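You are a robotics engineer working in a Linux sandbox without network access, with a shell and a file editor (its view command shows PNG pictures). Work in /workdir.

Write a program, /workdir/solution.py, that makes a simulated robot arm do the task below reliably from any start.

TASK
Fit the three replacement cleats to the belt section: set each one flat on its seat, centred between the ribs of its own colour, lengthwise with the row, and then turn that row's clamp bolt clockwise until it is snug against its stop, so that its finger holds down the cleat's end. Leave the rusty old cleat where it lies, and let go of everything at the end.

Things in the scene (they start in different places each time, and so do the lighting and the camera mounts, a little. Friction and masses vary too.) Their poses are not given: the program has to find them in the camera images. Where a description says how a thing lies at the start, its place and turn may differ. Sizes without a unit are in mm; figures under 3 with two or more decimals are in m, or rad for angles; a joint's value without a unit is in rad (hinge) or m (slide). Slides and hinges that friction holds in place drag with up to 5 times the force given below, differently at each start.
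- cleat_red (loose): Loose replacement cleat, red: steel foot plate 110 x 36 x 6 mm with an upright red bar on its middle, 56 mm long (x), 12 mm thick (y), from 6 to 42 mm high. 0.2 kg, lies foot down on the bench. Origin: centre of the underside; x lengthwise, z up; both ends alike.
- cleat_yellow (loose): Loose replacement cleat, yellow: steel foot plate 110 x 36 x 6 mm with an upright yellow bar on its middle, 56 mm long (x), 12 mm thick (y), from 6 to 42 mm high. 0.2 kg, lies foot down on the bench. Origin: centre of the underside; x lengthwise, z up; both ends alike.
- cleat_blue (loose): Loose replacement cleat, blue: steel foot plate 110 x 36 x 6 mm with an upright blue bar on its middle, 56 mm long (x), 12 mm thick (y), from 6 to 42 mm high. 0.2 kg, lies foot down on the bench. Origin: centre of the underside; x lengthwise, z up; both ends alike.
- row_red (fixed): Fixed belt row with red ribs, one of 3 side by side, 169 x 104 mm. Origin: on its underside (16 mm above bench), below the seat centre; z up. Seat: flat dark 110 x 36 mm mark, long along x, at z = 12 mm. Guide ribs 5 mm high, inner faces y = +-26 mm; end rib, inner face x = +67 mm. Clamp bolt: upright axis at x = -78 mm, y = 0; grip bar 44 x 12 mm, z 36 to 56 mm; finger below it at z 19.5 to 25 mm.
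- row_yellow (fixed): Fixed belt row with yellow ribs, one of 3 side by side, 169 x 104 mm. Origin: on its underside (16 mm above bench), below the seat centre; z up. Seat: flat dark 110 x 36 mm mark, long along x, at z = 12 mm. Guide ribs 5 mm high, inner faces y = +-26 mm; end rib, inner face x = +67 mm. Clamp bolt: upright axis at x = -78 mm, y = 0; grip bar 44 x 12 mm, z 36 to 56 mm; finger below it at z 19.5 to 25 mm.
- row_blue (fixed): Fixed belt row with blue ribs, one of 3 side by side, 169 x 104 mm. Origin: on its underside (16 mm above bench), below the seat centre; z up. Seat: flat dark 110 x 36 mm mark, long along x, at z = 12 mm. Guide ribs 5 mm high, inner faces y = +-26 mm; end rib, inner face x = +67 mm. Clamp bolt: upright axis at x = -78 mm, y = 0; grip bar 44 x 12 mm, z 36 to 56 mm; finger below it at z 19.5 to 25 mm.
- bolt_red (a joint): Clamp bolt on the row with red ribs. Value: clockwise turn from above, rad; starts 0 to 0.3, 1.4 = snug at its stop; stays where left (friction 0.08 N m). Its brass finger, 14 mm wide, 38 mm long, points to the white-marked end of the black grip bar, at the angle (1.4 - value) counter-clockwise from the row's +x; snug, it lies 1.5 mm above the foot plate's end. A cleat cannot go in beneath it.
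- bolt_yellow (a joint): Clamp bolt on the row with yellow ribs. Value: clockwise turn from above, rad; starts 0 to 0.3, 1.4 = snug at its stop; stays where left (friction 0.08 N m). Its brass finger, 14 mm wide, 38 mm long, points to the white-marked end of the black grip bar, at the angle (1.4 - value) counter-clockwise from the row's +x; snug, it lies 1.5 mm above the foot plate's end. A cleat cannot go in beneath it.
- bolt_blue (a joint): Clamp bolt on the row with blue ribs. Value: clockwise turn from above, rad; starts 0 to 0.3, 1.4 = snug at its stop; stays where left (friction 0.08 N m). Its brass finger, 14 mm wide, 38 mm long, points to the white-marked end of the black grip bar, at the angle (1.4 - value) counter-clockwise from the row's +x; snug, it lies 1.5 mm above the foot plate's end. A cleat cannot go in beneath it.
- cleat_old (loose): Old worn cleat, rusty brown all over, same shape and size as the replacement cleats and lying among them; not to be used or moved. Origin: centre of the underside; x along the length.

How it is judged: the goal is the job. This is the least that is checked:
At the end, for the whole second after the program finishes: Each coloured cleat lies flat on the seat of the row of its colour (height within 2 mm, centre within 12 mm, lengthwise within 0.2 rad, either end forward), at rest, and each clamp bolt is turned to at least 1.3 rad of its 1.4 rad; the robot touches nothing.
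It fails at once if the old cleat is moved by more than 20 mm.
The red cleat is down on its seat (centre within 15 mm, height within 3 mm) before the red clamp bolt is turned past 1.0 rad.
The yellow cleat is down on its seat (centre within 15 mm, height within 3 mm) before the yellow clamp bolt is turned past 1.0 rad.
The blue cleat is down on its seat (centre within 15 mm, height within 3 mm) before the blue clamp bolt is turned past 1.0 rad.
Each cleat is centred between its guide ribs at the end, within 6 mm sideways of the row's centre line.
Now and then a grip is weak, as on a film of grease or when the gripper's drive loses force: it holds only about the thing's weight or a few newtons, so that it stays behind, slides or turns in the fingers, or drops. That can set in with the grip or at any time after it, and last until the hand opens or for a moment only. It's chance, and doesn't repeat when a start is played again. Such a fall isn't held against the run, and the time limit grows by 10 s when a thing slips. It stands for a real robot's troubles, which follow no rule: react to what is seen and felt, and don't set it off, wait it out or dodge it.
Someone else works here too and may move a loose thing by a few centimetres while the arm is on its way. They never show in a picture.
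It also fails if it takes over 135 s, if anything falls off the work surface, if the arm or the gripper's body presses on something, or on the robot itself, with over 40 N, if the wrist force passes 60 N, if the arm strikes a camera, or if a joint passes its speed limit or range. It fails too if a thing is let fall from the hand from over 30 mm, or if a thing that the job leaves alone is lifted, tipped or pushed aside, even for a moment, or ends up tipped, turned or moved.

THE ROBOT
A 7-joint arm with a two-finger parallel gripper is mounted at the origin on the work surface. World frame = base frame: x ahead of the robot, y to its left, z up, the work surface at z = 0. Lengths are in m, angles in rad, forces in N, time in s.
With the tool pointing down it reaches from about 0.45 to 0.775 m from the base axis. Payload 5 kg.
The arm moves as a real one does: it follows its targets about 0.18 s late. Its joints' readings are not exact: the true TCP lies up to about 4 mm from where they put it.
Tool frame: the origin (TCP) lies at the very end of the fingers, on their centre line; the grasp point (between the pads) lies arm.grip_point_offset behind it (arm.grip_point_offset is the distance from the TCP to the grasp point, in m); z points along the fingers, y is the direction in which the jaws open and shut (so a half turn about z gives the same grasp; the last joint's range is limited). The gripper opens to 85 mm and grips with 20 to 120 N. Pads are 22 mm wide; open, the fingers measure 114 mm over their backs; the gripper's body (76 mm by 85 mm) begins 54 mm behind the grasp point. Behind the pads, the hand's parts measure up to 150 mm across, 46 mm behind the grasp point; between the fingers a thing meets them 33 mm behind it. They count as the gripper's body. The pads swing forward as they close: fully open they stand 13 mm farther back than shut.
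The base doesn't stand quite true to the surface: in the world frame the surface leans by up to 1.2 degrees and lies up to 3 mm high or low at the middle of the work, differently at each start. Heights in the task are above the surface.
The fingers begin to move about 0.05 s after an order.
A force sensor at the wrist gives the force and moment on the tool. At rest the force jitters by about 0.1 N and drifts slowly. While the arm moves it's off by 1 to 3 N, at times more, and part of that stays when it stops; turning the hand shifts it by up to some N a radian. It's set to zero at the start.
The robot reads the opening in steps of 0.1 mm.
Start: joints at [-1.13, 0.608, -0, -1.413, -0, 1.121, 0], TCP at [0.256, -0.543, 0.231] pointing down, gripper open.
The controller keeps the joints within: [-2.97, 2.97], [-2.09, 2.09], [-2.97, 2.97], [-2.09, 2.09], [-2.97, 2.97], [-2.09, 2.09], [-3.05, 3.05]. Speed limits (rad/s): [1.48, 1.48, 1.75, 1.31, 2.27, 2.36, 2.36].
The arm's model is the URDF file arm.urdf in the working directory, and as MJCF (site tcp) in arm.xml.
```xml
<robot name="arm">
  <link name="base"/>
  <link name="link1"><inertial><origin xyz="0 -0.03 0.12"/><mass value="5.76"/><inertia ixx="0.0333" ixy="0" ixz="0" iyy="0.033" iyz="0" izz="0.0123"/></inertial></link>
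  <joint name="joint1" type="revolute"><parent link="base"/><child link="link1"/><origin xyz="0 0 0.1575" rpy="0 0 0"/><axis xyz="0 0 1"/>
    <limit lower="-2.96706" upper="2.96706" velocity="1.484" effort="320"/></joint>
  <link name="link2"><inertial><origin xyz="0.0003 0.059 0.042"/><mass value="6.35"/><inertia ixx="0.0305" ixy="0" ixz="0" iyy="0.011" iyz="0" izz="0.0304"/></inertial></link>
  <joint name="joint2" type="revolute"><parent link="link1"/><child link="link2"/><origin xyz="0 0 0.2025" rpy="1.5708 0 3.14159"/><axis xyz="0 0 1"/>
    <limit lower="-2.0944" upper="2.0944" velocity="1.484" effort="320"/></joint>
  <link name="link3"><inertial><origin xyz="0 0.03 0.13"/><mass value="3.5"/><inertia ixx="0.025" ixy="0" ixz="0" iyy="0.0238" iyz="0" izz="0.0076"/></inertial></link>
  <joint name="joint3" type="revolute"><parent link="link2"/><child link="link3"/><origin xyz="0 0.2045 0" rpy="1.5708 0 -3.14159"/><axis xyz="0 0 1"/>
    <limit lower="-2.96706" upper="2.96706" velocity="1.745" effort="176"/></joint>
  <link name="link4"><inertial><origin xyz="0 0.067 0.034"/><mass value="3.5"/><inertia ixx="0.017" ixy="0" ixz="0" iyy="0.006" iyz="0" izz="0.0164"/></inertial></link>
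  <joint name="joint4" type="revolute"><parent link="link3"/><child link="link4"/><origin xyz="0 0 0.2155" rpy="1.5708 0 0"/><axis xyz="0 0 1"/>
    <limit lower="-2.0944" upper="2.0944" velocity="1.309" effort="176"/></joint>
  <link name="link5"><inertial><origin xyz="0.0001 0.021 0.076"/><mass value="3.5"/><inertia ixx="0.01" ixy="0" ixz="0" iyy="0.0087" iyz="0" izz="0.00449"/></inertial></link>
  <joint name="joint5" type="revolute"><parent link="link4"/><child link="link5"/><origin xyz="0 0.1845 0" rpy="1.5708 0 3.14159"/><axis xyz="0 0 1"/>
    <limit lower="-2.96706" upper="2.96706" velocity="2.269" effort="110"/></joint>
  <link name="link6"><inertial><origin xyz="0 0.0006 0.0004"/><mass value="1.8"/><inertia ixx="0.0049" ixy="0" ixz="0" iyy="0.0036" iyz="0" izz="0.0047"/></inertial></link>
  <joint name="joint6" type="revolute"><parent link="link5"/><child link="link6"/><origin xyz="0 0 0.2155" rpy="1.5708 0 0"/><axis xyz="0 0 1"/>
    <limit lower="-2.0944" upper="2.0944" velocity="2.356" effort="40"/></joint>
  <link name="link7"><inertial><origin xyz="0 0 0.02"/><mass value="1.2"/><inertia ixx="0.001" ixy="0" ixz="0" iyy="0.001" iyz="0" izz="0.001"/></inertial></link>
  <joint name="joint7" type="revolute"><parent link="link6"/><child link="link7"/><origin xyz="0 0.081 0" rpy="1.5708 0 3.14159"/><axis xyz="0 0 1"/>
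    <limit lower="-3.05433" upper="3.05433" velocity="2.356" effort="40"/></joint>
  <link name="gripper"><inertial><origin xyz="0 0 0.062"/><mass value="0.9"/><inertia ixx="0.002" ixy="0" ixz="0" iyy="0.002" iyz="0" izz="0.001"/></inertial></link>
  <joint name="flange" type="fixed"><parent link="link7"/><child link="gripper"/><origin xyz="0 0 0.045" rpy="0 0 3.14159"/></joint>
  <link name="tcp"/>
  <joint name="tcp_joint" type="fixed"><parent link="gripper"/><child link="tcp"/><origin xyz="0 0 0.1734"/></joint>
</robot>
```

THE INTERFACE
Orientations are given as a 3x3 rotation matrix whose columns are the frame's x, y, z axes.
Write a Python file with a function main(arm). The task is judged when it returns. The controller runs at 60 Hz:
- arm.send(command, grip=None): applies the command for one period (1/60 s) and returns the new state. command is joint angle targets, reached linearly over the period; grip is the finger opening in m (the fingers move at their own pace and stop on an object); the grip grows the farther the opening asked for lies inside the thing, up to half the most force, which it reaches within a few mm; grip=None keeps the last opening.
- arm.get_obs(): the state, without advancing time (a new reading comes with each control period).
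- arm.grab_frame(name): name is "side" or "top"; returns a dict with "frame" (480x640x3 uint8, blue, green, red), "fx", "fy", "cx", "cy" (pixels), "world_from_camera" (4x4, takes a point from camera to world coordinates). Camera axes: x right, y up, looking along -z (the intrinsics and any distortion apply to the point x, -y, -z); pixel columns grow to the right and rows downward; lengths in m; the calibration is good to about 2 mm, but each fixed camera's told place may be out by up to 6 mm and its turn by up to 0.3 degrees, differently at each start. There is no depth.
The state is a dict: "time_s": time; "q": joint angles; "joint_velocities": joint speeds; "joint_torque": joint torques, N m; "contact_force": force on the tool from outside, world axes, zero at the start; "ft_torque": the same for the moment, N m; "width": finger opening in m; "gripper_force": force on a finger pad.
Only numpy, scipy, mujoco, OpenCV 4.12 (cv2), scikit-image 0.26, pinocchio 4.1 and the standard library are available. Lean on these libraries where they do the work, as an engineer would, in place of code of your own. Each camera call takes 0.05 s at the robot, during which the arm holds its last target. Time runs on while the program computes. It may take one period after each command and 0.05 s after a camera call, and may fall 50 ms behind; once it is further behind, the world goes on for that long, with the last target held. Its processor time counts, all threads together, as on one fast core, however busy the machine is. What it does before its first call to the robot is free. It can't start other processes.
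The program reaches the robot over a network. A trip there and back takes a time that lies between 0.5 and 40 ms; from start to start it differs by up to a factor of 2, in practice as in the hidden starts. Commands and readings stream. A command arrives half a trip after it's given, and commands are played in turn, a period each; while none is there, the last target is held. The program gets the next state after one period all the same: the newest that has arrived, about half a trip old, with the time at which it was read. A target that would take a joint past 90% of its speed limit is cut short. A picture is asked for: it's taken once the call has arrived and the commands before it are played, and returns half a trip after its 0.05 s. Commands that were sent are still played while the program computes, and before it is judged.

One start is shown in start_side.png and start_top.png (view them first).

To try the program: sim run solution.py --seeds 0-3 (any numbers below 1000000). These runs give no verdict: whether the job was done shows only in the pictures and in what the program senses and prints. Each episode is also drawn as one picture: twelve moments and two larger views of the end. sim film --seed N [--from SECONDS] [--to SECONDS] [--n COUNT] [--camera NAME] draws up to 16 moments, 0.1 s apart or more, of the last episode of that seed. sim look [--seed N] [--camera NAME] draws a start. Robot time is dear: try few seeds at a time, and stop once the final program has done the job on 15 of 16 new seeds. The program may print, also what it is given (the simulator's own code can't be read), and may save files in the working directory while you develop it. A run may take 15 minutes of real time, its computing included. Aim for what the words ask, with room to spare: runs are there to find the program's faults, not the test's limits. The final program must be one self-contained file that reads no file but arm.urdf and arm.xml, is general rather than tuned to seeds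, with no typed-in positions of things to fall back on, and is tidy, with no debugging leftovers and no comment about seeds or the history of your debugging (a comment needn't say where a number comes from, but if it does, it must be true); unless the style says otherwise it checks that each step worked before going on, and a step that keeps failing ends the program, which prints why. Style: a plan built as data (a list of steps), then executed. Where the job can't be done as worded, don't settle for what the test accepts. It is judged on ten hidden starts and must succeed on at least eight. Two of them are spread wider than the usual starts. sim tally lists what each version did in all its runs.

View /workdir/start_side.png

View /workdir/start_top.png

```bash
cd /workdir; ls -la; cat arm.xml; sim --help; nproc
```

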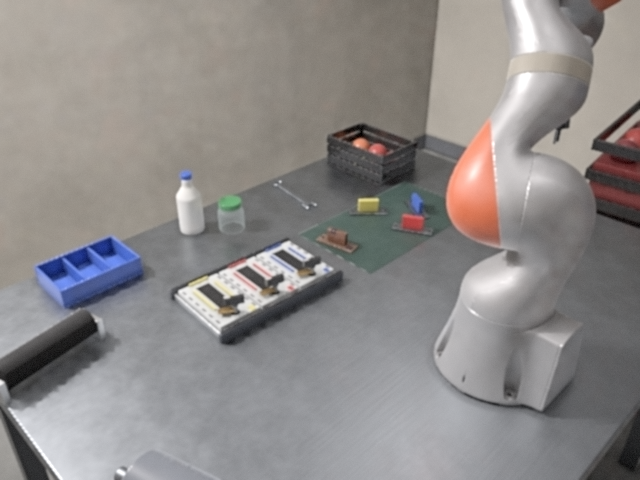

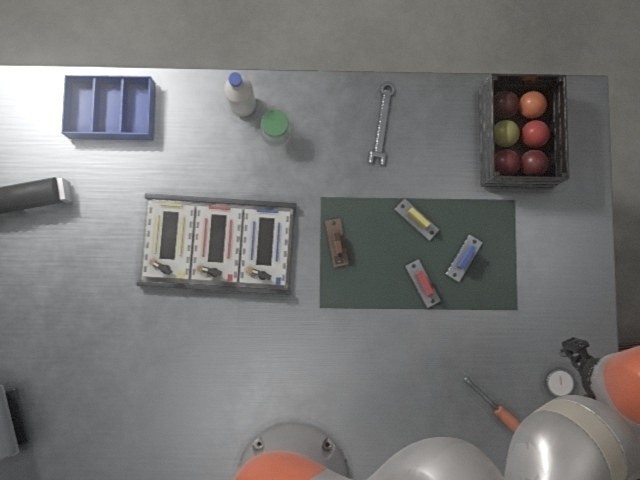

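```text
total 728
drwxr-xr-x  3 agent agent   4096 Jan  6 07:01 .
drwxr-xr-x 23 root  root    4096 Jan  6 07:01 ..
-rw-r--r--  1 agent agent   3293 Jan  1  1970 arm.urdf
-rw-r--r--  1 agent agent   2247 Jan  1  1970 arm.xml
drwxr-xr-x  2 agent agent   4096 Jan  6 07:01 pics
-rw-r--r--  1 agent agent 361942 Jan  1  1970 start_side.png
-rw-r--r--  1 agent agent 358379 Jan  1  1970 start_top.png
<mujoco model="arm">
  <compiler angle="radian" eulerseq="XYZ"/>
  <worldbody>
    <body name="link1" pos="0 0 0.1575" euler="0 0 0">
      <joint name="joint1" axis="0 0 1" range="-2.96706 2.96706" armature="6.59"/>
      <inertial pos="0 -0.03 0.12" mass="5.76" fullinertia="0.0333 0.033 0.0123 0 0 0"/>
      <body name="link2" pos="0 0 0.2025" euler="1.5708 0 3.14159">
        <joint name="joint2" axis="0 0 1" range="-2.0944 2.0944" armature="6.58"/>
        <inertial pos="0.0003 0.059 0.042" mass="6.35" fullinertia="0.0305 0.011 0.0304 0 0 0"/>
        <body name="link3" pos="0 0.2045 0" euler="1.5708 0 -3.14159">
          <joint name="joint3" axis="0 0 1" range="-2.96706 2.96706" armature="3.12"/>
          <inertial pos="0 0.03 0.13" mass="3.5" fullinertia="0.025 0.0238 0.0076 0 0 0"/>
          <body name="link4" pos="0 0 0.2155" euler="1.5708 0 0">
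            <joint name="joint4" axis="0 0 1" range="-2.0944 2.0944" armature="3.12"/>
            <inertial pos="0 0.067 0.034" mass="3.5" fullinertia="0.017 0.006 0.0164 0 0 0"/>
            <body name="link5" pos="0 0.1845 0" euler="1.5708 0 3.14159">
              <joint name="joint5" axis="0 0 1" range="-2.96706 2.96706" armature="1.76"/>
              <inertial pos="0.0001 0.021 0.076" mass="3.5" fullinertia="0.01 0.0087 0.00449 0 0 0"/>
              <body name="link6" pos="0 0 0.2155" euler="1.5708 0 0">
                <joint name="joint6" axis="0 0 1" range="-2.0944 2.0944" armature="0.512"/>
                <inertial pos="0 0.0006 0.0004" mass="1.8" fullinertia="0.0049 0.0036 0.0047 0 0 0"/>
                <body name="link7" pos="0 0.081 0" euler="1.5708 0 3.14159">
                  <joint name="joint7" axis="0 0 1" range="-3.05433 3.05433" armature="0.504"/>
                  <inertial pos="0 0 0.02" mass="1.2" fullinertia="0.001 0.001 0.001 0 0 0"/>
                  <body name="gripper" pos="0 0 0.045" euler="0 0 3.14159">
                    <inertial pos="0 0 0.062" mass="0.9" diaginertia="0.002 0.002 0.001"/>
                    <site name="tcp" pos="0 0 0.1734"/>
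                  </body>
                </body>
              </body>
            </body>
          </body>
        </body>
      </body>
    </body>
  </worldbody>
</mujoco>usage: sim [-h] {run,look,film,tally} ...

positional arguments:
  {run,look,film,tally}

options:
  -h, --help            show this help message and exit
4
```

```bash
cd /workdir; for c in run look film tally; do sim $c --help; done; ls pics
cat > cap.py <<'E'
import numpy as np, cv2, pickle, time, os
def main(arm):
    print([a for a in dir(arm) if not a.startswith('_')], arm.grip_point_offset)
    o=arm.get_obs(); print(o)
    d={}
    for n in ('top','side'):
        d[n]=[arm.grab_frame(n) for _ in range(3)]
        print({k:v for k,v in d[n][0].items() if k!='frame'})
    pickle.dump(d,open('cap_%d.pkl'%(time.time()*1000%1e8),'wb'))
E
sim run cap.py --seeds 0-1; ls . pics
```

```bash
cd /workdir; python3 -c "
import cv2
a=cv2.imread('start_top.png');cv2.imwrite('z.png',cv2.resize(a[180:320,125:525],None,fx=4,fy=4,interpolation=cv2.INTER_CUBIC))
cv2.imwrite('z2.png',cv2.resize(a[185:300,130:305],None,fx=8,fy=8,interpolation=cv2.INTER_CUBIC))
a=cv2.imread('start_side.png');cv2.imwrite('z3.png',cv2.resize(a[170:350,160:460],None,fx=5,fy=5,interpolation=cv2.INTER_CUBIC))"
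```

View /workdir/z.png

View /workdir/z2.png

View /workdir/z3.png

```text
usage: sim run [-h] [--seeds SEEDS] [--film] program

positional arguments:
  program

options:
  -h, --help     show this help message and exit
  --seeds SEEDS
  --film
usage: sim look [-h] [--seed SEED] [--camera CAMERA]

options:
  -h, --help       show this help message and exit
  --seed SEED
  --camera CAMERA
usage: sim film [-h] [--seed SEED] [--from START] [--to STOP] [--n N]
                [--camera CAMERA]

options:
  -h, --help       show this help message and exit
  --seed SEED
  --from START
  --to STOP
  --n N
  --camera CAMERA
usage: sim tally [-h] [program]

positional arguments:
  program

options:
  -h, --help  show this help message and exit
seed 0: ran (1.8 s)
  peaks (forces smoothed over 0.04 s; joint_speed as a share of its limit): {'wrist_N': 0.03, 'joint_speed': 0.0}
  printed:
    ['MotionError', 'get_obs', 'grab_frame', 'grip_point_offset', 'send'] 0.0187
    {'time_s': 0.0, 'q': array([-1.13000709e+00,  6.07796098e-01,  1.36970075e-05, -1.41319701e+00,
            3.92266949e-08,  1.12058162e+00,  1.35810830e-05]), 'joint_velocities': array([-1.19356296e-03, -2.07153863e-04, -3.10380772e-04,  2.78531202e-04,
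            4.91592998e-05,  5.22168846e-04,  1.88169667e-04]), 'joint_torque': array([-2.56147462e-01, -5.77283167e+01, -5.58250807e-01,  2.40387346e+01,
           -6.58737653e-01, -2.07601238e-02,  2.26610119e-02]), 'contact_force': array([0., 0., 0.]), 'ft_torque': array([-0.00196372, -0.00127021, -0.00295375]), 'gripper_force': 0.0, 'width': 0.08536200000000001}
    {'fx': 649.8033502123661, 'fy': 649.8033502123661, 'cx': 319.15287685402984, 'cy': 244.57699614893434, 'world_from_camera': array([[-0.0073468 ,  0.99487683, -0.10082714,  0.37713036],
           [-0.999924  , -0.00830724, -0.00910904, -0.06552455],
           [-0.00989997,  0.10075256,  0.99486226,  1.50795629],
           [ 0.        ,  0.        ,  0.        ,  1.        ]])}
    {'fx': 615.4489459245343, 'fy': 615.4489459245343, 'cx': 320.22148039996245, 'cy': 239.7406559174437, 'world_from_camera': array([[-0.7002058 ,  0.38091374, -0.60383487, -0.40714462],
           [-0.71390672, -0.36527189,  0.5974225 ,  0.87074104],
           [ 0.00700254,  0.84940048,  0.52770237,  0.85951948],
           [ 0.        ,  0.        ,  0.        ,  1.        ]])}
seed 1: ran (1.75 s)
  peaks (forces smoothed over 0.04 s; joint_speed as a share of its limit): {'wrist_N': 0.04, 'joint_speed': 0.0}
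  printed:
    ['MotionError', 'get_obs', 'grab_frame', 'grip_point_offset', 'send'] 0.0187
    {'time_s': 0.0, 'q': array([-1.12999837e+00,  6.07804171e-01,  1.56805168e-06, -1.41320552e+00,
            2.44734267e-06,  1.12060453e+00, -3.72551973e-06]), 'joint_velocities': array([-0.00043319, -0.00016184,  0.00072108,  0.00023112,  0.00038737,
           -0.00042271,  0.00047026]), 'joint_torque': array([ 9.01002876e-01, -5.78459163e+01,  3.77332180e-03,  2.40059696e+01,
           -5.85276129e-01,  3.10737181e-04,  2.23753785e-02]), 'contact_force': array([0., 0., 0.]), 'ft_torque': array([ 0.00291479, -0.00666891,  0.00197307]), 'gripper_force': 0.0, 'width': 0.08536200000000001}
    {'fx': 649.8033502123661, 'fy': 649.8033502123661, 'cx': 319.15287685402984, 'cy': 244.57699614893434, 'world_from_camera': array([[-2.01385384e-02,  9.95568224e-01, -9.18604984e-02,
             3.84411150e-01],
           [-9.99794300e-01, -2.02745495e-02, -5.47584524e-04,
            -3.64898768e-02],
           [-2.40758797e-03,  9.18305752e-02,  9.95771735e-01,
             1.52875293e+00],
           [ 0.00000000e+00,  0.00000000e+00,  0.00000000e+00,
             1.00000000e+00]])}
    {'fx': 615.4489459245343, 'fy': 615.4489459245343, 'cx': 320.22148039996245, 'cy': 239.7406559174437, 'world_from_camera': array([[-0.71722231,  0.36891316, -0.59118123, -0.39349876],
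           [-0.69681688, -0.38723013,  0.60373757,  0.89552926],
           [-0.00619645,  0.84495911,  0.53479501,  0.8747868 ],
           [ 0.        ,  0.        ,  0.        ,  1.        ]])}
2 run
.:
arm.urdf
arm.xml
cap.py
cap_18909723.pkl
cap_18909782.pkl
pics
start_side.png
start_top.png

pics:
```

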